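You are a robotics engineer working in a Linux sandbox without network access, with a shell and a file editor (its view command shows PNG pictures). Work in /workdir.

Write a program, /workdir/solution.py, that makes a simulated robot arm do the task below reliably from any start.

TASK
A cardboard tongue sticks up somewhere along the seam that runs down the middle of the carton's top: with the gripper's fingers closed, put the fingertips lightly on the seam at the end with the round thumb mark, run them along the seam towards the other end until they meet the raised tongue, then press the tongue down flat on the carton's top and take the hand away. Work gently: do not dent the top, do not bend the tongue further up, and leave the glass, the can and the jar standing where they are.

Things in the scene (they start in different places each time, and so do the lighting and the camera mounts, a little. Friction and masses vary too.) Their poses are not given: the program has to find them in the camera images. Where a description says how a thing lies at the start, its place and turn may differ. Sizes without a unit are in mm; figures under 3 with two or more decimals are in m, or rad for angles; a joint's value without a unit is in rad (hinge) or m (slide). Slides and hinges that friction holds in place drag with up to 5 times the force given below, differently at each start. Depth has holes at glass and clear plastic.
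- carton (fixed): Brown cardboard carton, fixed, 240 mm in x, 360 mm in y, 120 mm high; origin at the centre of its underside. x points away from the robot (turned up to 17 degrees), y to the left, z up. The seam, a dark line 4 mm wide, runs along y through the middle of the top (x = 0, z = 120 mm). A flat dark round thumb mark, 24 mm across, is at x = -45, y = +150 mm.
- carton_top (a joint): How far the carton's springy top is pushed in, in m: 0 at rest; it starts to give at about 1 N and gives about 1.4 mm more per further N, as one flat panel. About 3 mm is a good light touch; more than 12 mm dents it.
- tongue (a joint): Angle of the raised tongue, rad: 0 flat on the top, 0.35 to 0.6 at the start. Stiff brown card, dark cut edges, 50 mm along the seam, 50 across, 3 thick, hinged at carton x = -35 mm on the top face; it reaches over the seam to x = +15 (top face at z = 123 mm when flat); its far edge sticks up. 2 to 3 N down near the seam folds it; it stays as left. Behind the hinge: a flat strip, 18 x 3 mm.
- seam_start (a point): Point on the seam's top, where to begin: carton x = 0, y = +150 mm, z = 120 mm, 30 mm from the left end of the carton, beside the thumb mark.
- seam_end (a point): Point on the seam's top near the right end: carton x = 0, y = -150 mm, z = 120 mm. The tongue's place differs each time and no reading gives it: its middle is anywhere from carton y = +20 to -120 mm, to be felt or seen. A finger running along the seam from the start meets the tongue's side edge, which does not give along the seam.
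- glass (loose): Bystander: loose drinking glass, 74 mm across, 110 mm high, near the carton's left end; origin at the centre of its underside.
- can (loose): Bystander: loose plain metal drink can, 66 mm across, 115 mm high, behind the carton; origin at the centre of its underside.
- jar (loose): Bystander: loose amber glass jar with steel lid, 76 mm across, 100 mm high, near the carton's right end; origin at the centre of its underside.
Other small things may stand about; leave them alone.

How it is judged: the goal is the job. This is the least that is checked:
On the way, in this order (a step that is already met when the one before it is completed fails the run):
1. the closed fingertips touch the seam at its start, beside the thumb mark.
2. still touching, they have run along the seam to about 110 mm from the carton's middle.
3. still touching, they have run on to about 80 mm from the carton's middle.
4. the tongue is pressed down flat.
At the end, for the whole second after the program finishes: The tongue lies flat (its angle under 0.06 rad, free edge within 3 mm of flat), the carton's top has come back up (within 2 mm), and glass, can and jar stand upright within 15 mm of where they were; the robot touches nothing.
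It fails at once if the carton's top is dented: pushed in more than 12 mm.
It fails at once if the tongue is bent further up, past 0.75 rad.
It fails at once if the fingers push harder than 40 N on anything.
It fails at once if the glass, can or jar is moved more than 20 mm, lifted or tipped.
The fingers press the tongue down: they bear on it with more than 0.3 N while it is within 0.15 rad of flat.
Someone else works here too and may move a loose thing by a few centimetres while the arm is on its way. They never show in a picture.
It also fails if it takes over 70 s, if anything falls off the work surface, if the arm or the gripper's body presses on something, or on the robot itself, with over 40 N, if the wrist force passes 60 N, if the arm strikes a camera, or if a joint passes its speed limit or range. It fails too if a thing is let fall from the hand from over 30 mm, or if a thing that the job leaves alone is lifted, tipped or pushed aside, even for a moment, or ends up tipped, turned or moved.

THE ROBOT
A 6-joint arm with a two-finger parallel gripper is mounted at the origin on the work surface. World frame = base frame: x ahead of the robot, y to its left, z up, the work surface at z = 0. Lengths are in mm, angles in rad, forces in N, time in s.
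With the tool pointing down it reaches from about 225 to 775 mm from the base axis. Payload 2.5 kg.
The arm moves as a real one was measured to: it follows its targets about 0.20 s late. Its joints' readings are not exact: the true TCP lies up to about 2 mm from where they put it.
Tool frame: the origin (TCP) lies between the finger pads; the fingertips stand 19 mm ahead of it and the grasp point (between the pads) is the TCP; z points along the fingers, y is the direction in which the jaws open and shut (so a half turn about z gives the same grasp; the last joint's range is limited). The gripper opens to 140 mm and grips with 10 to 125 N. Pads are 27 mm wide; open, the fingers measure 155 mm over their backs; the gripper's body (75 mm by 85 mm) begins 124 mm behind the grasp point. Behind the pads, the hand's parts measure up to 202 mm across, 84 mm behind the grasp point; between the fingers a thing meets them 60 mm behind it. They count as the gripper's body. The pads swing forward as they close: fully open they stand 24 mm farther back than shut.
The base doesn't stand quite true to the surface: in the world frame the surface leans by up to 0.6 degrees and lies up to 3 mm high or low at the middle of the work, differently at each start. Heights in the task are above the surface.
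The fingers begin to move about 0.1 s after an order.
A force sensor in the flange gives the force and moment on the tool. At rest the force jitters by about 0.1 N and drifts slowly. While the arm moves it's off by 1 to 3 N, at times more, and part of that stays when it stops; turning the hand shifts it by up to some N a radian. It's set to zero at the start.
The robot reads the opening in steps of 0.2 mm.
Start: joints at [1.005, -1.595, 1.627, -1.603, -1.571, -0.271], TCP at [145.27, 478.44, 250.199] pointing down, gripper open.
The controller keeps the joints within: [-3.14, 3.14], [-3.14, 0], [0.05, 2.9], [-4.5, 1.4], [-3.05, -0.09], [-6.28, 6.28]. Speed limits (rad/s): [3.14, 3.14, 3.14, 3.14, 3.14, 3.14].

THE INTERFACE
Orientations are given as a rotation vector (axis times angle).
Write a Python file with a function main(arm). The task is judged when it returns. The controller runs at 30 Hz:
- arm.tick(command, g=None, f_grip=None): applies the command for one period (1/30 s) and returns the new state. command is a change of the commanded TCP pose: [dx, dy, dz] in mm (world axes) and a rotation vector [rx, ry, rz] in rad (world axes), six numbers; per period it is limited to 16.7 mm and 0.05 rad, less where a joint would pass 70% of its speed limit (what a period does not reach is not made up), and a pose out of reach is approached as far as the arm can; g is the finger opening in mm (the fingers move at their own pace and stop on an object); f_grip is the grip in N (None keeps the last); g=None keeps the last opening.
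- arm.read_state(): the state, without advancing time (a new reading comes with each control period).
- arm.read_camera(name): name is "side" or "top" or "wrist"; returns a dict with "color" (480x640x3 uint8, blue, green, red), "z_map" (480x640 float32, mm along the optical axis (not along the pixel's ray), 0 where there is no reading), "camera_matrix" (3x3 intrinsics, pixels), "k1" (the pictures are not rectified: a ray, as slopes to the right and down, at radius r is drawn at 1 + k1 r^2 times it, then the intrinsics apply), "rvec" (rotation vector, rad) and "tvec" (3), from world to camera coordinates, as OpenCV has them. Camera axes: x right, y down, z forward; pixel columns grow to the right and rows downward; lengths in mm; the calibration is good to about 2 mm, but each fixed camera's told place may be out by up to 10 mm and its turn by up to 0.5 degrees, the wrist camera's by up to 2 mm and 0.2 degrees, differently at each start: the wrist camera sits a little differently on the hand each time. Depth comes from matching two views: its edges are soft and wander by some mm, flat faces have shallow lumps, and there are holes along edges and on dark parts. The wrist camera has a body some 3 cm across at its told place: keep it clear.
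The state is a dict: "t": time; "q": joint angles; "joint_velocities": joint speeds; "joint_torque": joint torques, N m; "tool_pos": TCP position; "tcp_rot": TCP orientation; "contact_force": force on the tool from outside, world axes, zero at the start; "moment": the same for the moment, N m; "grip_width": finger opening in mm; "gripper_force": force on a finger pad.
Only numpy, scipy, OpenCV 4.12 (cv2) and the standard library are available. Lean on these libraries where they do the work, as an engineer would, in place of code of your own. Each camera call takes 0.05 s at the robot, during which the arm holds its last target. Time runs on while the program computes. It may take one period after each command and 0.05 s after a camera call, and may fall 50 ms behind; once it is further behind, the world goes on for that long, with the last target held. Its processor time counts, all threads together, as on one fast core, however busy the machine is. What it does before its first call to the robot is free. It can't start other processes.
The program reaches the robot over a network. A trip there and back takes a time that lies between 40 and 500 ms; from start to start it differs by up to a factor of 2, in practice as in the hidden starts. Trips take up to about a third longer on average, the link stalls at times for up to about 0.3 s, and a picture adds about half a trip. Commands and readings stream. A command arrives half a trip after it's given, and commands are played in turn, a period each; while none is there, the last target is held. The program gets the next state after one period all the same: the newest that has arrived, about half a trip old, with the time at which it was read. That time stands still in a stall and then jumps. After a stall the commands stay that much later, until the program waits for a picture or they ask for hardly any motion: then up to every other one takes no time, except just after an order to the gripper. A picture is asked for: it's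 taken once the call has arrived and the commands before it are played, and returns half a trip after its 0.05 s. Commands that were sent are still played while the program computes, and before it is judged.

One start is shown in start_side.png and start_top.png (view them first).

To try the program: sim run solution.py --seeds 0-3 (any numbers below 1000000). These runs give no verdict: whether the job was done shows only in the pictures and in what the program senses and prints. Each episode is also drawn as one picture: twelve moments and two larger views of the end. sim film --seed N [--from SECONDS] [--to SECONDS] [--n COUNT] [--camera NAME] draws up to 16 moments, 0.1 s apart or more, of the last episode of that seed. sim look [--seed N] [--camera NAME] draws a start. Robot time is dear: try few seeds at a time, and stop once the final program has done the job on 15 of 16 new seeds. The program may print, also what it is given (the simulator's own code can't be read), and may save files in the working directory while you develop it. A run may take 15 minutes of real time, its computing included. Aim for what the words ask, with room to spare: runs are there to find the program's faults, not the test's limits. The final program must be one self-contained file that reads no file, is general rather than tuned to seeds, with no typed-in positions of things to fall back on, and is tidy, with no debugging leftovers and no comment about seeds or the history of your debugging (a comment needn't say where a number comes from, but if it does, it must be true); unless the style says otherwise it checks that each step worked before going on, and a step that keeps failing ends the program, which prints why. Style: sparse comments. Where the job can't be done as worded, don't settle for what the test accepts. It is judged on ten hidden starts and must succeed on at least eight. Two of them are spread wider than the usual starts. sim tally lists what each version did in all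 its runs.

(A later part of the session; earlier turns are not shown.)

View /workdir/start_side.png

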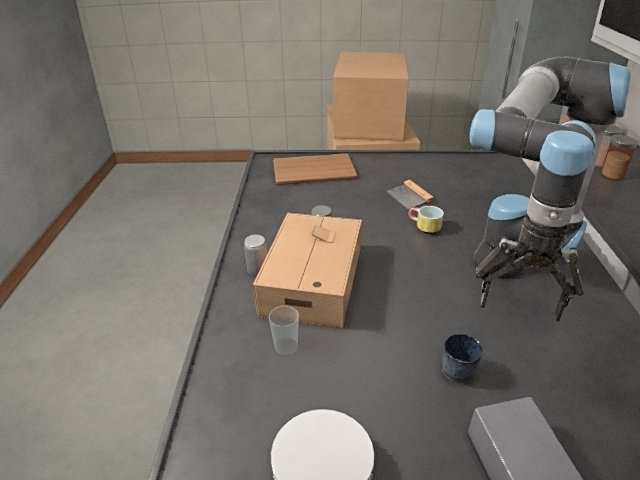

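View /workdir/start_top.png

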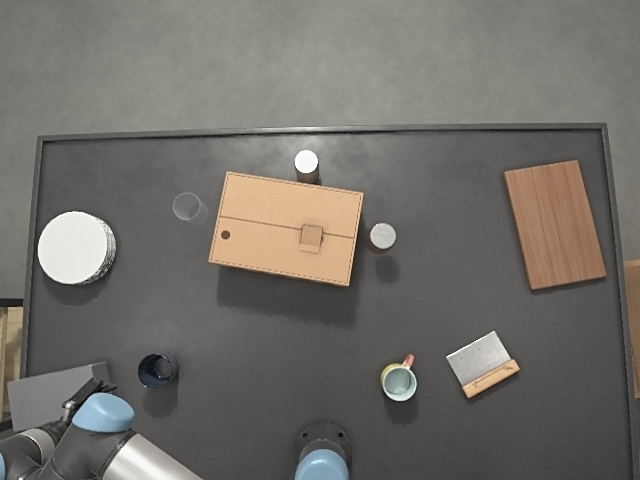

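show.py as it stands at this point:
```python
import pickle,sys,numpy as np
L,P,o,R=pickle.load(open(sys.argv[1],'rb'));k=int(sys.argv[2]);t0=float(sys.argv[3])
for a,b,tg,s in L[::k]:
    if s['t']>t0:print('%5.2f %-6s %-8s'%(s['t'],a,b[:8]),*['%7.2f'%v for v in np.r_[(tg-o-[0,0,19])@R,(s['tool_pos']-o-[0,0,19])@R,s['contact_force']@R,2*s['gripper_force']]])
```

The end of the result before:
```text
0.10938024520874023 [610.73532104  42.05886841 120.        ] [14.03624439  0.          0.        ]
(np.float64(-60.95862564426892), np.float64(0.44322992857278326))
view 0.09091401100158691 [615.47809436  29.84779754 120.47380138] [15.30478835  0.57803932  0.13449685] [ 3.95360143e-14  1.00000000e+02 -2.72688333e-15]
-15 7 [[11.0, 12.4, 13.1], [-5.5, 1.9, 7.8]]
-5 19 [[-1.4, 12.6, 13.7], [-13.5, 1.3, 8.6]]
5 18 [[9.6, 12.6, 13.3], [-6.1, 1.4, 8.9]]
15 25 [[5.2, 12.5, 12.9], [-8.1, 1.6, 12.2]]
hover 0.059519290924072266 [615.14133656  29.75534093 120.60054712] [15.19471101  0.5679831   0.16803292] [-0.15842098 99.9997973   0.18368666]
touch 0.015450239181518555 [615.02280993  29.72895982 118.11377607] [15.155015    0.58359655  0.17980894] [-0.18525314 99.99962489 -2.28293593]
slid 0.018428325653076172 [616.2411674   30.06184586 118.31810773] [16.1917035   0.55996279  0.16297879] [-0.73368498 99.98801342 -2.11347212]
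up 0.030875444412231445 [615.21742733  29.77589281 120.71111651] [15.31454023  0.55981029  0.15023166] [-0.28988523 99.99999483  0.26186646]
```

```bash
cd /workdir; cat solution.py logtail.py > dev.py; sim run dev.py --seeds 1-2
```

```text
seed 1: ran (34.31 s, 0.2 s of it while the program computed)
  peaks (forces smoothed over 0.04 s; joint_speed as a share of its limit): {'wrist_N': 16.79, 'joint_speed': 0.18}
  printed:
    tongue seen at y = -60.3, raised 0.46 rad
    ran along the seam at 2.9 to 3.1 N; met the tongue at y = -29.9, expected -27.8
    stopped: the arm does not reach its target
    /workdir/d/r615_28.pkl [615.7  28.9 118.4] [15.3   0.58  0.15]
seed 2: ran (31.46 s)
  peaks (forces smoothed over 0.04 s; joint_speed as a share of its limit): {'wrist_N': 21.26, 'joint_speed': 0.22}
  printed:
    tongue seen at y = -17.6, raised 0.35 rad
    ran along the seam at 2.9 to 2.9 N; met the tongue at y = 14.3, expected 14.9
    stopped: the arm does not reach its target
    /workdir/d/r494_-34.pkl [494.9 -34.7 118. ] [-14.3    0.07   0.36]
seed 1 drawn, picture: /workdir/pics/film_4_1.png
seed 2 drawn, picture: /workdir/pics/film_4_2.png
2 run
```

```bash
cd /workdir; python3 show.py d/r615_28.pkl 4 10;python3 show.py d/r494_-34.pkl 4 15
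```

View /workdir/pics/film_4_1.png

```text
10.12 settle touch_se   -0.00  150.00   -2.01    0.03  149.99   -1.56   -5.82    0.90    2.51    2.19
10.28 settle touch_se   -0.00  150.00   -2.01    0.03  149.99   -1.77   -5.75    0.87    2.59    2.30
10.41 move   touch_se   -0.00  150.00   -2.22    0.03  149.99   -1.81   -5.74    1.00    2.97    2.33
10.50 move   touch_se   -0.00  150.00   -2.77    0.03  150.00   -1.82   -5.87    0.88    2.90    2.33
10.68 settle touch_se   -0.00  150.00   -2.97    0.03  150.00   -1.98   -5.90    0.84    2.96    2.47
10.80 settle touch_se   -0.00  150.00   -2.97    0.04  149.99   -2.32   -5.95    0.83    3.22    2.71
10.92 settle touch_se   -0.00  150.00   -2.97    0.03  150.00   -2.59   -5.67    0.87    3.27    2.87
11.04 settle touch_se   -0.00  150.00   -2.97    0.04  150.00   -2.70   -5.84    0.75    3.35    2.93
11.21 run_to_tongue stroke     -0.00  149.79   -2.98    0.04  149.99   -2.74   -5.78    0.82    3.54    2.96
11.33 run_to_tongue stroke     -0.00  148.88   -2.98    0.04  149.99   -2.74   -5.78    0.89    3.43    2.96
11.43 run_to_tongue stroke     -0.00  147.29   -2.98    0.04  149.90   -2.75   -5.93    1.27    3.44    2.96
11.61 run_to_tongue stroke     -0.00  145.06   -2.99    0.10  149.43   -2.74   -5.15    2.56    3.28    2.94
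11.73 run_to_tongue stroke     -0.00  142.23   -2.99    0.15  148.28   -2.70   -4.76    2.43    2.81    2.93
11.88 run_to_tongue stroke     -0.00  138.84   -3.00    0.16  146.37   -2.71   -5.03    2.56    2.99    2.93
12.01 run_to_tongue stroke     -0.00  134.94   -3.00    0.17  143.91   -2.71   -4.62    2.26    2.89    2.94
12.14 run_to_tongue stroke     -0.00  130.55   -3.01    0.17  140.86   -2.72   -4.84    2.99    2.80    2.95
12.28 run_to_tongue stroke     -0.00  125.73   -3.01    0.17  137.26   -2.72   -4.88    3.09    2.92    2.95
12.41 run_to_tongue stroke     -0.00  120.51   -3.01    0.17  133.15   -2.72   -5.16    2.88    3.37    2.96
12.53 run_to_tongue stroke     -0.00  114.93   -3.02    0.17  128.89   -2.73   -5.03    3.09    3.37    2.97
12.66 run_to_tongue stroke     -0.00  109.04   -3.02    0.18  124.46   -2.73   -5.13    3.32    3.49    2.98
12.80 run_to_tongue stroke     -0.00  102.87   -3.02    0.18  119.15   -2.74   -4.96    3.07    2.97    2.98
12.92 run_to_tongue stroke     -0.00   96.47   -3.02    0.18  114.31   -2.74   -4.56    2.99    3.27    2.99
13.07 run_to_tongue stroke     -0.00   89.88   -3.02    0.19  107.67   -2.74   -4.78    2.98    3.15    3.00
13.21 run_to_tongue stroke     -0.00   83.13   -3.02    0.19  101.07   -2.74   -4.96    3.10    3.71    3.01
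13.32 run_to_tongue stroke     -0.00   76.27   -3.02    0.19   95.85   -2.74   -4.40    3.47    3.11    3.02
13.47 run_to_tongue stroke     -0.00   69.34   -3.02    0.19   88.41   -2.75   -4.75    2.88    3.37    3.03
13.57 run_to_tongue stroke     -0.00   62.38   -3.02    0.20   83.34   -2.74   -4.77    2.79    3.16    3.03
13.73 run_to_tongue stroke     -0.00   55.43   -3.01    0.20   74.78   -2.75   -4.81    3.31    2.81    3.04
13.88 run_to_tongue stroke     -0.00   48.53   -3.01    0.20   67.41   -2.74   -4.56    3.00    2.90    3.05
14.00 run_to_tongue stroke     -0.00   41.72   -3.01    0.20   60.91   -2.74   -4.74    2.86    3.09    3.05
14.13 run_to_tongue stroke     -0.00   35.05   -3.00    0.20   53.97   -2.74   -4.88    3.08    2.96    3.06
14.26 run_to_tongue stroke     -0.00   28.55   -3.00    0.20   47.53   -2.74   -5.09    2.73    3.51    3.07
14.41 run_to_tongue stroke     -0.00   22.26   -2.99    0.20   39.92   -2.73   -5.04    3.38    3.02    3.07
14.54 run_to_tongue stroke     -0.00   16.22   -2.99    0.20   33.31   -2.72   -4.66    3.42    3.03    3.08
14.67 run_to_tongue stroke     -0.00   10.48   -2.98    0.20   27.27   -2.72   -4.69    3.02    3.12    3.08
14.79 run_to_tongue stroke     -0.00    5.08   -2.97    0.20   21.44   -2.71   -4.61    2.61    3.06    3.08
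14.94 run_to_tongue stroke     -0.00    0.05   -2.97    0.19   14.74   -2.71   -5.34    3.17    2.95    3.09
15.04 run_to_tongue stroke     -0.00   -4.56   -2.96    0.19   10.49   -2.70   -4.90    2.81    2.95    3.09
15.17 run_to_tongue stroke     -0.00   -8.71   -2.95    0.19    5.44   -2.70   -5.15    2.76    3.01    3.09
15.33 run_to_tongue stroke     -0.00  -12.37   -2.95    0.19   -0.77   -2.69   -4.89    2.79    2.61    3.09
15.47 run_to_tongue stroke     -0.00  -15.48   -2.94    0.18   -5.26   -2.69   -4.88    2.61    3.02    3.09
15.53 run_to_tongue stroke     -0.00  -18.02   -2.93    0.18   -7.33   -2.68   -4.86    3.08    2.81    3.09
15.71 run_to_tongue stroke     -0.00  -19.93   -2.93    0.18  -12.17   -2.68   -5.30    3.11    2.75    3.09
15.87 run_to_tongue stroke     -0.00  -21.18   -2.92    0.18  -15.76   -2.66   -5.35    2.84    2.88    3.09
15.99 run_to_tongue stroke     -0.00  -21.73   -2.91    0.17  -18.00   -2.66   -5.26    2.84    2.97    3.09
16.13 settle run_to_t   -0.00  -21.76   -2.91    0.17  -19.88   -2.65   -5.39    2.85    3.00    3.09
16.25 settle run_to_t   -0.00  -21.76   -2.91    0.17  -20.86   -2.65   -5.20    2.91    3.07    3.09
16.39 settle run_to_t   -0.00  -21.76   -2.91    0.17  -21.37   -2.65   -5.16    3.06    3.06    3.08
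16.53 settle run_to_t   -0.00  -21.76   -2.91    0.17  -21.51   -2.64   -5.10    3.29    3.06    3.08
16.64 creep  run_to_t   -0.00  -22.02   -2.91    0.17  -21.52   -2.64   -4.91    3.14    3.17    3.09
16.81 creep  run_to_t   -0.00  -22.29   -2.91    0.17  -21.56   -2.65   -5.22    3.31    3.19    3.09
16.93 creep  run_to_t   -0.00  -22.56   -2.91    0.17  -21.71   -2.64   -5.08    3.12    3.11    3.08
17.05 creep  run_to_t   -0.00  -22.82   -2.91    0.17  -21.92   -2.64   -5.23    2.77    3.27    3.08
17.21 creep  run_to_t   -0.00  -23.09   -2.91    0.17  -22.24   -2.64   -5.22    3.56    3.21    3.09
17.34 creep  run_to_t   -0.00  -23.36   -2.91    0.17  -22.50   -2.64   -5.18    3.31    2.87    3.07
17.45 creep  run_to_t   -0.00  -23.62   -2.91    0.17  -22.70   -2.64   -5.06    3.55    3.31    3.08
17.60 creep  run_to_t   -0.00  -23.83   -2.91    0.17  -23.02   -2.64   -4.93    3.34    3.26    3.08
17.73 creep  run_to_t   -0.00  -24.10   -2.91    0.17  -23.27   -2.64   -4.99    3.18    3.09    3.08
17.83 creep  run_to_t   -0.00  -24.37   -2.91    0.17  -23.46   -2.64   -5.01    3.68    3.14    3.09
18.00 creep  run_to_t   -0.00  -24.63   -2.91    0.17  -23.76   -2.64   -4.95    3.60    3.34    3.09
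18.13 creep  run_to_t   -0.00  -24.90   -2.91    0.17  -24.01   -2.64   -5.02    3.62    3.21    3.09
18.27 creep  run_to_t   -0.00  -25.17   -2.91    0.17  -24.27   -2.64   -4.91    3.19    3.20    3.08
18.38 creep  run_to_t   -0.00  -25.43   -2.91    0.17  -24.51   -2.64   -5.05    3.17    3.38    3.08
18.51 creep  run_to_t   -0.00  -25.70   -2.91    0.17  -24.76   -2.64   -5.28    2.85    3.27    3.08
18.66 creep  run_to_t   -0.00  -25.95   -2.91    0.17  -25.05   -2.64   -4.96    3.31    3.28    3.08
18.81 creep  run_to_t   -0.00  -26.22   -2.91    0.17  -25.34   -2.64   -4.84    3.15    3.07    3.08
18.93 creep  run_to_t   -0.00  -26.48   -2.91    0.17  -25.57   -2.64   -4.86    3.11    3.22    3.09
19.06 creep  run_to_t   -0.00  -26.75   -2.91    0.17  -25.83   -2.64   -4.97    2.83    3.09    3.09
19.20 creep  run_to_t   -0.00  -27.01   -2.91    0.17  -26.11   -2.64   -4.99    2.98    3.28    3.09
19.33 creep  run_to_t   -0.00  -27.27   -2.91    0.17  -26.38   -2.64   -4.95    2.93    3.26    3.08
19.45 creep  run_to_t   -0.00  -27.54   -2.91    0.17  -26.61   -2.64   -4.89    2.13    3.19    3.08
19.59 creep  run_to_t   -0.00  -27.81   -2.91    0.17  -26.89   -2.64   -4.96    2.33    3.08    3.09
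19.74 creep  run_to_t   -0.00  -28.07   -2.91    0.17  -27.18   -2.64   -5.16    2.47    3.19    3.09
19.87 creep  run_to_t   -0.00  -28.33   -2.91    0.17  -27.44   -2.63   -4.93    2.64    2.95    3.09
20.00 creep  run_to_t   -0.00  -28.60   -2.91    0.17  -27.70   -2.64   -4.98    2.57    2.95    3.09
20.13 creep  run_to_t   -0.00  -28.87   -2.91    0.17  -27.97   -2.63   -5.11    2.89    3.04    3.09
20.26 creep  run_to_t   -0.00  -29.13   -2.91    0.17  -28.21   -2.64   -5.10    2.86    2.88    3.10
20.39 creep  run_to_t   -0.00  -29.39   -2.91    0.17  -28.48   -2.64   -4.82    2.97    3.09    3.08
20.52 creep  run_to_t   -0.00  -29.66   -2.91    0.17  -28.73   -2.64   -4.83    2.59    2.90    3.09
20.66 creep  run_to_t   -0.00  -29.93   -2.91    0.17  -29.02   -2.64   -5.03    2.51    3.03    3.09
20.79 creep  run_to_t   -0.00  -30.19   -2.91    0.17  -29.29   -2.63   -5.00    2.95    3.32    3.08
20.92 creep  run_to_t   -0.00  -30.46   -2.91    0.17  -29.53   -2.64   -5.23    2.72    2.93    3.09
21.06 creep  run_to_t   -0.00  -30.72   -2.91    0.18  -29.73   -2.65   -5.07    3.68    3.36    3.90
21.21 creep  run_to_t   -0.00  -30.84   -2.91    0.19  -29.89   -2.65   -5.04    4.55    3.63    5.03
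21.34 move   stroke     -0.00  -29.61   -2.91    0.20  -29.99   -2.66   -5.22    5.60    3.61    5.88
21.47 move   stroke     -0.00  -26.00   -2.91    0.21  -30.06   -2.66   -5.19    5.99    3.86    6.42
21.59 move   stroke     -0.00  -23.89   -2.91    0.22  -29.73   -2.63   -4.47    2.20    3.21    5.23
21.74 move   rise       -0.00  -23.89    0.64    0.16  -27.92   -2.54   -5.20   -1.08    3.04    3.01
21.86 move   rise       -0.00  -23.89    9.51    0.15  -25.78   -2.50   -4.82   -0.64    3.29    2.96
22.00 move   rise       -0.00  -23.89   21.04    0.05  -24.51   -0.77   -4.87   -0.29    0.72    1.43
22.13 move   rise       -0.00  -23.89   32.58   -0.03  -24.00    4.70   -4.63    0.93   -0.99    0.00
22.27 move   rise       -0.00  -23.89   41.45    0.00  -23.92   13.39   -4.16    0.61   -0.67    0.00
22.41 move   rise       -0.00  -23.89   45.00    0.08  -23.93   24.83   -4.98    0.75   -0.60    0.00
22.54 move   press       0.80  -32.59   45.00    0.12  -23.95   34.90   -4.70    1.05   -0.00    0.00
22.66 move   press       2.36  -49.70   45.00    0.12  -24.03   40.98   -4.87    0.87    0.21    0.00
22.77 move   press       3.47  -61.76   45.00    0.31  -26.26   43.72   -4.34    1.68    0.23    0.00
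22.94 move   press       3.53  -62.41   41.71    1.59  -39.73   44.82   -4.66    1.88    0.58    0.00
23.06 move   press       3.53  -62.41   33.07    2.65  -51.63   44.93   -4.91    1.12   -0.01    0.00
23.21 creep  press       3.53  -62.41   29.78    3.36  -59.70   43.52   -4.30    0.92    0.53    0.00
23.33 creep  press       3.53  -62.41   29.78    3.48  -61.63   38.32   -5.25    1.09    0.74    0.00
23.46 creep  press       3.53  -62.41   29.78    3.50  -62.18   33.05   -4.76    1.04    0.23    0.00
23.57 creep  press       3.53  -62.41   28.45    3.48  -62.32   30.83   -4.70    1.12    0.39    0.00
23.74 creep  press       3.53  -62.41   27.12    3.52  -62.40   29.91   -4.79    0.93    0.35    0.00
23.86 creep  press       3.53  -62.41   25.78    3.53  -62.41   29.17   -4.83    0.99    0.52    0.00
24.01 creep  press       3.68  -62.41   24.49    3.53  -62.41   27.82   -4.68    1.13    0.47    0.00
24.14 creep  press       4.29  -62.41   23.30    3.53  -62.41   26.53   -4.94    1.14    0.24    0.00
24.27 creep  press       4.89  -62.41   22.11    3.62  -62.39   25.32   -5.44    0.99    2.22    1.71
24.41 creep  press       5.49  -62.41   20.94    4.10  -62.42   24.30   -5.90    1.78    3.75    3.52
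24.54 creep  press       5.98  -62.41   19.78    4.67  -62.42   23.13   -5.54    1.43    3.73    3.59
24.64 creep  press       6.37  -62.41   18.80    5.11  -62.42   22.25   -5.44    1.55    3.65    3.57
24.81 creep  press       6.86  -62.41   17.57    5.79  -62.42   20.80   -5.33    1.60    4.05    3.56
24.93 creep  press       7.31  -62.41   16.44    6.21  -62.42   19.82   -5.56    1.54    3.85    3.56
25.05 creep  press       7.67  -62.41   15.24    6.64  -62.42   18.79   -5.59    1.44    3.94    3.55
25.19 creep  press       8.04  -62.41   13.99    7.12  -62.41   17.55   -5.26    1.30    4.11    3.51
25.34 creep  press       8.41  -62.41   12.74    7.57  -62.42   16.24   -5.39    1.68    4.06    3.52
25.47 creep  press       8.68  -62.41   11.72    7.92  -62.42   15.17   -5.56    1.56    4.03    3.52
25.61 creep  press       8.95  -62.41   10.42    8.29  -62.42   13.94   -5.31    1.66    4.05    3.50
25.73 creep  press       9.19  -62.41    9.19    8.62  -62.42   12.74   -5.08    1.32    3.90    3.50
25.87 creep  press       9.45  -62.41    7.89    8.93  -62.41   11.44   -5.27    1.93    3.81    3.51
26.01 creep  press       9.59  -62.41    6.89    9.21  -62.42   10.09   -5.15    1.58    3.92    3.52
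26.14 creep  press       9.73  -62.41    5.57    9.45  -62.41    8.84   -5.54    1.13    3.54    3.51
26.23 creep  press       9.86  -62.41    4.30    9.58  -62.41    8.09   -5.26    1.29    3.64    3.50
26.39 creep  press       9.98  -62.41    3.15    9.77  -62.41    6.70   -5.40    1.47    3.69    3.55
26.53 creep  press      10.00  -62.41    3.00    9.92  -62.40    5.43   -5.64    1.21    3.64    3.60
26.67 creep  press      10.00  -62.41    2.73   10.03  -62.39    4.35   -5.54    1.52    4.89    4.41
26.80 settle press      10.00  -62.41    2.23   10.10  -62.42    3.92   -7.61    2.12    9.10    8.51
26.80 settle press      10.00  -62.41    2.23   10.10  -62.42    3.92   -7.61    2.12    9.10    8.51
27.07 settle press      10.00  -62.41    2.23   10.15  -62.47    3.62   -9.82    3.10   14.93   14.42
27.20 settle press      10.00  -62.41    2.23   10.16  -62.47    3.58  -10.21    3.34   15.71   15.27
27.33 settle press      10.00  -62.41    2.23   10.16  -62.47    3.56  -10.39    3.31   15.90   15.50
27.47 settle press      10.00  -62.41    2.23   10.16  -62.47    3.55  -10.50    3.43   15.98   15.56
27.61 settle press      10.00  -62.41    2.23   10.16  -62.48    3.56  -10.25    3.35   15.92   15.57
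27.71 settle press      10.00  -62.41    2.23   10.16  -62.48    3.56  -10.26    3.41   15.89   15.58
27.83 settle press      10.00  -62.41    2.23   10.16  -62.48    3.56  -10.24    3.44   15.91   15.58
28.01 settle press      10.00  -62.41    2.23   10.16  -62.48    3.56  -10.36    3.47   15.97   15.58
28.12 settle press      10.00  -62.41    2.23   10.16  -62.48    3.56  -10.43    3.31   15.85   15.58
28.27 settle press      10.00  -62.41    2.23   10.16  -62.48    3.56  -10.39    3.42   16.04   15.58
28.39 settle press      10.00  -62.41    2.23   10.16  -62.48    3.56  -10.34    3.29   16.02   15.58
28.50 settle press      10.00  -62.41    2.23   10.16  -62.48    3.56  -10.37    3.44   15.98   15.58
28.68 settle press      10.00  -62.41    2.23   10.16  -62.47    3.56  -10.32    3.38   15.96   15.58
28.80 settle press      10.00  -62.41    2.23   10.16  -62.48    3.56  -10.52    3.39   16.04   15.58
28.93 settle press      10.00  -62.41    2.23   10.16  -62.48    3.56  -10.39    3.35   16.02   15.58
29.07 settle press      10.00  -62.41    2.23   10.15  -62.48    3.56  -10.26    3.48   15.93   15.58
29.21 settle press      10.00  -62.41    2.23   10.16  -62.48    3.56  -10.24    3.34   16.02   15.58
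29.32 settle press      10.00  -62.41    2.23   10.16  -62.48    3.56  -10.39    3.26   15.69   15.58
29.47 settle press      10.00  -62.41    2.23   10.16  -62.48    3.56  -10.35    3.36   15.87   15.58
29.61 settle press      10.00  -62.41    2.23   10.16  -62.48    3.56  -10.32    3.34   16.12   15.58
29.73 settle press      10.00  -62.41    2.23   10.16  -62.48    3.56  -10.34    3.50   15.88   15.58
29.87 settle press      10.00  -62.41    2.23   10.16  -62.48    3.56  -10.40    3.41   16.07   15.58
29.99 settle press      10.00  -62.41    2.23   10.16  -62.48    3.56  -10.39    3.45   15.94   15.58
30.12 settle press      10.00  -62.41    2.23   10.16  -62.48    3.56  -10.24    3.38   16.07   15.58
30.25 settle press      10.00  -62.41    2.23   10.16  -62.48    3.56  -10.40    3.45   16.01   15.58
30.38 settle press      10.00  -62.41    2.23   10.16  -62.48    3.56  -10.37    3.32   16.04   15.58
30.53 settle press      10.00  -62.41    2.23   10.16  -62.48    3.56  -10.38    3.49   15.87   15.58
30.67 settle press      10.00  -62.41    2.23   10.16  -62.48    3.56  -10.25    3.38   15.91   15.58
30.80 move   rise       10.00  -62.41    2.33   10.16  -62.48    3.56  -10.32    3.44   15.97   15.58
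30.94 move   rise       10.00  -62.41    4.50   10.16  -62.48    3.56  -10.37    3.57   15.74   15.58
31.07 move   rise       10.00  -62.41    9.24   10.15  -62.47    3.59   -9.75    3.31   14.46   14.18
31.17 move   rise       10.00  -62.41   16.16   10.08  -62.40    3.78   -7.23    2.21    6.64    6.37
31.34 move   rise       10.00  -62.41   24.86    9.95  -62.39    6.52   -5.22    0.54   -0.24    0.00
31.47 move   rise       10.00  -62.41   34.94    9.97  -62.40   11.48   -4.96    0.83   -0.28    0.00
31.61 move   rise       10.00  -62.41   46.02   10.00  -62.41   19.26   -5.13    0.87   -0.50    0.00
31.73 move   rise       10.00  -62.41   57.68   10.02  -62.43   27.68   -5.52    0.71   -0.07    0.00
31.88 move   rise       10.00  -62.41   69.55   10.05  -62.44   38.58   -5.16    1.03   -0.28    0.00
32.00 move   rise       10.00  -62.41   81.21   10.07  -62.46   49.02   -4.96    0.71   -0.42    0.00
32.14 move   rise       10.00  -62.41   92.29   10.10  -62.46   61.38   -4.84    0.77   -0.95    0.00
32.27 move   rise       10.00  -62.41  102.37   10.10  -62.47   73.09   -5.14    0.49   -0.10    0.00
32.40 move   rise       10.00  -62.41  111.07   10.10  -62.47   83.79   -4.75    0.89   -0.79    0.00
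32.52 move   rise       10.00  -62.41  117.99   10.10  -62.48   93.23   -4.90    0.78   -0.34    0.00
32.67 move   rise       10.00  -62.41  122.73   10.09  -62.47  104.17   -4.76    0.81   -0.27    0.00
32.80 move   rise       10.00  -62.41  124.91   10.07  -62.46  112.34   -4.82    1.25   -0.24    0.00
15.03 creep  run_to_t    0.00   20.33   -3.13    0.17   21.11   -2.89   -1.92    1.06    3.01    2.93
15.17 creep  run_to_t    0.00   20.06   -3.13    0.16   20.92   -2.90   -2.30    1.37    2.93    2.96
15.30 creep  run_to_t    0.00   19.79   -3.13    0.16   20.68   -2.90   -2.07    1.70    2.92    2.89
15.43 creep  run_to_t    0.00   19.53   -3.13    0.17   20.43   -2.89   -1.94    1.45    3.09    2.93
15.57 creep  run_to_t    0.00   19.26   -3.13    0.17   20.15   -2.89   -2.24    1.63    3.29    2.93
15.68 creep  run_to_t    0.00   18.99   -3.13    0.16   19.92   -2.89   -1.98    1.12    3.13    2.92
15.82 creep  run_to_t    0.00   18.73   -3.13    0.17   19.63   -2.90   -2.14    0.94    3.18    2.92
15.97 creep  run_to_t    0.00   18.46   -3.13    0.17   19.33   -2.90   -2.29    1.48    3.05    2.93
16.11 creep  run_to_t    0.00   18.20   -3.13    0.17   19.07   -2.90   -2.43    1.55    3.46    2.91
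16.23 creep  run_to_t    0.00   17.93   -3.13    0.17   18.82   -2.89   -1.99    1.58    3.41    2.92
16.37 creep  run_to_t    0.00   17.66   -3.13    0.17   18.55   -2.90   -2.09    1.16    3.28    2.93
16.48 creep  run_to_t   -0.00   17.40   -3.13    0.17   18.32   -2.89   -2.07    0.81    3.28    2.93
16.62 creep  run_to_t   -0.00   17.13   -3.13    0.17   18.05   -2.89   -2.34    1.30    3.00    2.93
16.75 creep  run_to_t   -0.00   16.86   -3.13    0.17   17.79   -2.90   -2.04    0.63    3.11    2.92
16.79 creep  run_to_t   -0.00   16.71   -3.13    0.16   17.71   -2.90   -1.93    0.55    2.95    2.92
17.04 creep  run_to_t   -0.00   16.57   -3.13    0.17   17.26   -2.89   -1.95    1.15    2.93    2.93
17.18 creep  run_to_t   -0.00   16.31   -3.13    0.17   17.10   -2.89   -2.08    1.15    2.82    2.90
17.31 creep  run_to_t   -0.00   16.04   -3.13    0.17   16.90   -2.89   -2.01    1.07    2.90    2.93
17.43 creep  run_to_t   -0.00   15.77   -3.13    0.17   16.68   -2.89   -2.19    0.99    2.74    2.91
17.57 creep  run_to_t   -0.00   15.51   -3.13    0.17   16.40   -2.90   -1.95    1.35    2.70    2.91
17.70 creep  run_to_t   -0.00   15.24   -3.13    0.17   16.13   -2.89   -1.94    0.91    2.50    2.92
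17.84 creep  run_to_t   -0.00   14.97   -3.13    0.17   15.84   -2.90   -2.09    0.66    2.85    2.92
17.95 creep  run_to_t   -0.00   14.71   -3.13    0.17   15.63   -2.90   -2.24    0.95    2.81    2.93
18.09 creep  run_to_t   -0.00   14.44   -3.13    0.17   15.35   -2.89   -1.90    1.04    2.84    2.93
18.24 creep  run_to_t   -0.00   14.17   -3.13    0.17   15.05   -2.90   -1.80    1.53    3.19    2.89
18.38 creep  run_to_t   -0.00   13.91   -3.13    0.17   14.78   -2.90   -2.01    1.31    3.07    2.92
18.50 creep  run_to_t   -0.00   13.64   -3.13    0.17   14.55   -2.90   -2.27    1.89    3.04    3.20
18.62 creep  run_to_t   -0.00   13.45   -3.13    0.17   14.41   -2.89   -1.86    2.46    3.16    4.20
18.76 move   stroke     -0.00   13.50   -3.13    0.17   14.29   -2.89   -2.20    3.66    3.22    5.21
18.91 move   stroke     -0.00   16.37   -3.13    0.18   14.18   -2.88   -1.80    4.49    3.07    6.15
18.97 move   stroke     -0.00   19.73   -3.13    0.17   14.21   -2.89   -1.82    4.63    3.14    6.06
19.17 move   rise       -0.00   20.34   -2.26    0.18   15.34   -2.89   -2.38   -3.06    3.11    2.90
19.31 move   rise       -0.00   20.34    3.85    0.20   16.78   -2.89   -2.01   -3.46    3.00    2.90
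19.43 move   rise       -0.00   20.34   13.81    0.20   18.51   -2.88   -1.97   -3.53    2.65    2.89
19.56 move   rise       -0.00   20.34   25.24    0.13   19.60   -2.06   -1.93   -3.05    1.34    2.11
19.70 move   rise       -0.00   20.34   35.79   -0.05   20.19    2.47   -2.16   -1.95   -0.81    0.00
19.84 move   rise       -0.00   20.34   43.09    0.00   20.30   11.36   -2.18   -2.13   -0.49    0.00
19.97 move   press       0.10   19.69   45.00    0.09   20.31   21.17   -2.11   -1.31   -1.27    0.00
20.11 move   press       1.95    7.62   45.00    0.14   20.32   32.13   -2.30   -1.62   -0.44    0.00
20.24 move   press       4.58   -9.50   45.00    0.14   20.33   39.91   -1.99   -1.45   -0.46    0.00
20.37 move   press       5.91  -18.20   45.00    0.31   18.93   43.40   -2.44   -1.03   -0.58    0.00
20.50 move   press       5.91  -18.20   37.97    1.63   10.32   44.58   -2.39   -0.29   -0.12    0.00
20.63 move   press       5.91  -18.20   27.11    3.79   -3.47   44.89   -2.33   -0.83    0.18    0.00
20.76 creep  press       5.91  -18.20   25.03    5.25  -12.97   44.61   -2.21   -1.44    0.70    0.00
20.91 creep  press       5.91  -18.20   25.03    5.88  -16.98   38.95   -2.33   -1.68    1.02    0.00
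21.03 creep  press       5.91  -18.20   25.03    5.87  -17.85   31.16   -2.01   -0.88    0.06    0.00
21.14 creep  press       5.91  -18.20   24.36    5.87  -18.08   27.34   -2.16   -1.48    0.03    0.00
21.31 creep  press       5.91  -18.20   23.03    5.89  -18.18   25.47   -2.28   -1.45    0.37    0.00
21.44 creep  press       5.91  -18.20   21.70    5.91  -18.20   24.63   -2.08   -1.66    0.20    0.00
21.57 creep  press       5.91  -18.20   20.36    5.91  -18.20   23.47   -2.28   -1.76    0.32    0.00
21.70 creep  press       6.28  -18.20   19.10    5.91  -18.20   22.26   -2.02   -1.79    0.91    0.00
21.82 creep  press       6.77  -18.20   17.86    5.92  -18.20   21.03   -1.80   -1.94    0.71    0.30
21.96 creep  press       7.20  -18.20   16.75    6.26  -18.18   19.95   -2.23   -1.96    3.46    2.93
22.09 creep  press       7.61  -18.20   15.48    6.71  -18.19   18.74   -1.71   -1.85    3.41    3.02
22.23 creep  press       8.01  -18.20   14.21    7.19  -18.19   17.48   -2.03   -1.37    3.59    3.02
22.37 creep  press       8.34  -18.20   13.07    7.62  -18.18   16.28   -1.87   -1.37    3.64    3.03
22.51 creep  press       8.65  -18.20   11.78    8.05  -18.18   14.96   -2.15   -1.67    3.50    3.02
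22.64 creep  press       8.97  -18.20   10.48    8.41  -18.18   13.77   -2.03   -1.73    3.62    3.01
22.76 creep  press       9.20  -18.20    9.32    8.70  -18.17   12.68   -2.08   -1.83    3.66    3.01
22.89 creep  press       9.42  -18.20    8.00    9.02  -18.18   11.42   -2.00   -1.69    3.59    2.99
23.03 creep  press       9.64  -18.20    6.69    9.30  -18.17   10.12   -1.87   -1.33    3.66    2.98
23.17 creep  press       9.76  -18.20    5.51    9.55  -18.18    8.85   -1.85   -1.51    3.79    2.99
23.29 creep  press       9.89  -18.20    4.18    9.75  -18.17    7.67   -2.01   -1.26    3.97    2.97
23.43 creep  press      10.00  -18.20    3.00    9.93  -18.17    6.34   -1.75   -1.27    3.59    2.98
23.54 creep  press      10.00  -18.20    3.00   10.06  -18.16    5.30   -1.75   -1.29    3.83    2.99
23.68 creep  press      10.00  -18.20    2.64   10.19  -18.16    4.03   -1.44   -1.07    3.77    3.05
23.84 creep  press      10.00  -18.20    1.97   10.26  -18.15    3.47   -2.10   -1.29    5.22    4.37
23.96 settle press      10.00  -18.20    1.47   10.29  -18.15    3.26   -3.72   -1.00    9.43    8.51
24.11 settle press      10.00  -18.20    1.47   10.35  -18.16    2.94   -6.49   -0.52   16.27   15.17
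24.23 settle press      10.00  -18.20    1.47   10.38  -18.17    2.77   -7.80   -0.64   19.68   18.65
24.36 settle press      10.00  -18.20    1.47   10.39  -18.17    2.73   -8.41   -0.47   20.73   19.70
24.49 settle press      10.00  -18.20    1.47   10.39  -18.16    2.70   -8.49   -0.63   21.09   20.01
24.63 settle press      10.00  -18.20    1.47   10.39  -18.17    2.70   -8.79   -0.53   21.09   20.10
24.76 settle press      10.00  -18.20    1.47   10.39  -18.16    2.70   -8.74   -0.65   21.19   20.12
24.89 settle press      10.00  -18.20    1.47   10.39  -18.16    2.70   -8.47   -0.85   21.04   20.12
25.02 settle press      10.00  -18.20    1.47   10.39  -18.16    2.70   -8.69   -0.63   21.02   20.12
25.06 settle press      10.00  -18.20    1.47   10.39  -18.16    2.70   -8.60   -0.69   21.16   20.12
25.30 settle press      10.00  -18.20    1.47   10.39  -18.16    2.70   -8.68   -0.64   21.01   20.12
25.43 settle press      10.00  -18.20    1.47   10.39  -18.16    2.70   -8.79   -0.76   21.19   20.12
25.57 settle press      10.00  -18.20    1.47   10.39  -18.16    2.70   -8.60   -0.75   21.10   20.12
25.70 settle press      10.00  -18.20    1.47   10.39  -18.17    2.70   -8.85   -0.61   21.10   20.12
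25.83 settle press      10.00  -18.20    1.47   10.39  -18.16    2.70   -8.60   -0.73   21.06   20.12
25.97 settle press      10.00  -18.20    1.47   10.39  -18.16    2.70   -8.83   -0.66   21.16   20.12
26.11 settle press      10.00  -18.20    1.47   10.39  -18.16    2.70   -8.72   -0.77   21.05   20.12
26.24 settle press      10.00  -18.20    1.47   10.39  -18.16    2.70   -8.44   -0.62   21.05   20.12
26.37 settle press      10.00  -18.20    1.47   10.39  -18.16    2.70   -8.66   -0.76   20.91   20.12
26.37 settle press      10.00  -18.20    1.47   10.39  -18.16    2.70   -8.66   -0.76   20.91   20.12
26.63 settle press      10.00  -18.20    1.47   10.39  -18.17    2.70   -8.65   -0.73   21.20   20.12
26.75 settle press      10.00  -18.20    1.47   10.39  -18.16    2.70   -8.59   -0.80   21.24   20.12
26.89 settle press      10.00  -18.20    1.47   10.39  -18.17    2.70   -8.64   -0.68   21.28   20.12
27.03 settle press      10.00  -18.20    1.47   10.39  -18.16    2.70   -8.82   -0.77   21.10   20.12
27.16 settle press      10.00  -18.20    1.47   10.39  -18.16    2.70   -8.64   -0.64   21.13   20.12
27.27 settle press      10.00  -18.20    1.47   10.39  -18.16    2.70   -8.65   -0.82   21.14   20.12
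27.43 settle press      10.00  -18.20    1.47   10.39  -18.17    2.70   -8.65   -0.76   21.22   20.12
27.57 settle press      10.00  -18.20    1.47   10.39  -18.16    2.70   -8.64   -0.94   21.14   20.12
27.70 settle press      10.00  -18.20    1.47   10.39  -18.16    2.70   -8.72   -0.98   21.14   20.12
27.84 settle press      10.00  -18.20    1.47   10.39  -18.16    2.70   -8.74   -0.64   20.93   20.12
27.96 move   rise       10.00  -18.20    1.57   10.39  -18.17    2.70   -8.62   -0.69   20.94   20.12
28.09 move   rise       10.00  -18.20    3.75   10.39  -18.16    2.70   -8.76   -0.61   20.97   20.12
28.24 move   rise       10.00  -18.20    8.53   10.32  -18.15    2.84   -6.03   -0.93   13.71   12.83
28.36 move   rise       10.00  -18.20   15.49   10.14  -18.17    3.64   -2.22   -1.84    0.33    0.00
28.51 move   rise       10.00  -18.20   24.24    9.96  -18.21    7.56   -1.73   -1.84   -0.57    0.00
28.63 move   rise       10.00  -18.20   34.39    9.99  -18.22   12.36   -1.45   -1.53   -0.61    0.00
28.77 move   rise       10.00  -18.20   45.53   10.00  -18.21   19.37   -2.15   -1.55   -0.27    0.00
28.91 move   rise       10.00  -18.20   57.27   10.04  -18.21   28.99   -2.63   -1.35   -0.46    0.00
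29.04 move   rise       10.00  -18.20   69.21   10.08  -18.21   39.43   -1.99   -2.06   -0.37    0.00
29.16 move   rise       10.00  -18.20   80.94   10.10  -18.21   49.28   -1.90   -1.69   -0.39    0.00
29.30 move   rise       10.00  -18.20   92.09   10.12  -18.22   61.72   -2.01   -2.09   -0.88    0.00
29.41 move   rise       10.00  -18.20  102.23   10.13  -18.22   71.30   -2.18   -1.87   -0.43    0.00
29.54 move   rise       10.00  -18.20  110.98   10.13  -18.22   82.82   -1.81   -1.07   -0.23    0.00
29.71 move   rise       10.00  -18.20  117.95   10.12  -18.22   96.24   -2.57   -1.72   -0.08    0.00
29.84 move   rise       10.00  -18.20  122.72   10.11  -18.22  105.69   -2.57   -2.03   -0.75    0.00
29.97 move   rise       10.00  -18.20  124.90   10.09  -18.21  113.15   -2.46   -2.21    0.05    0.00
```

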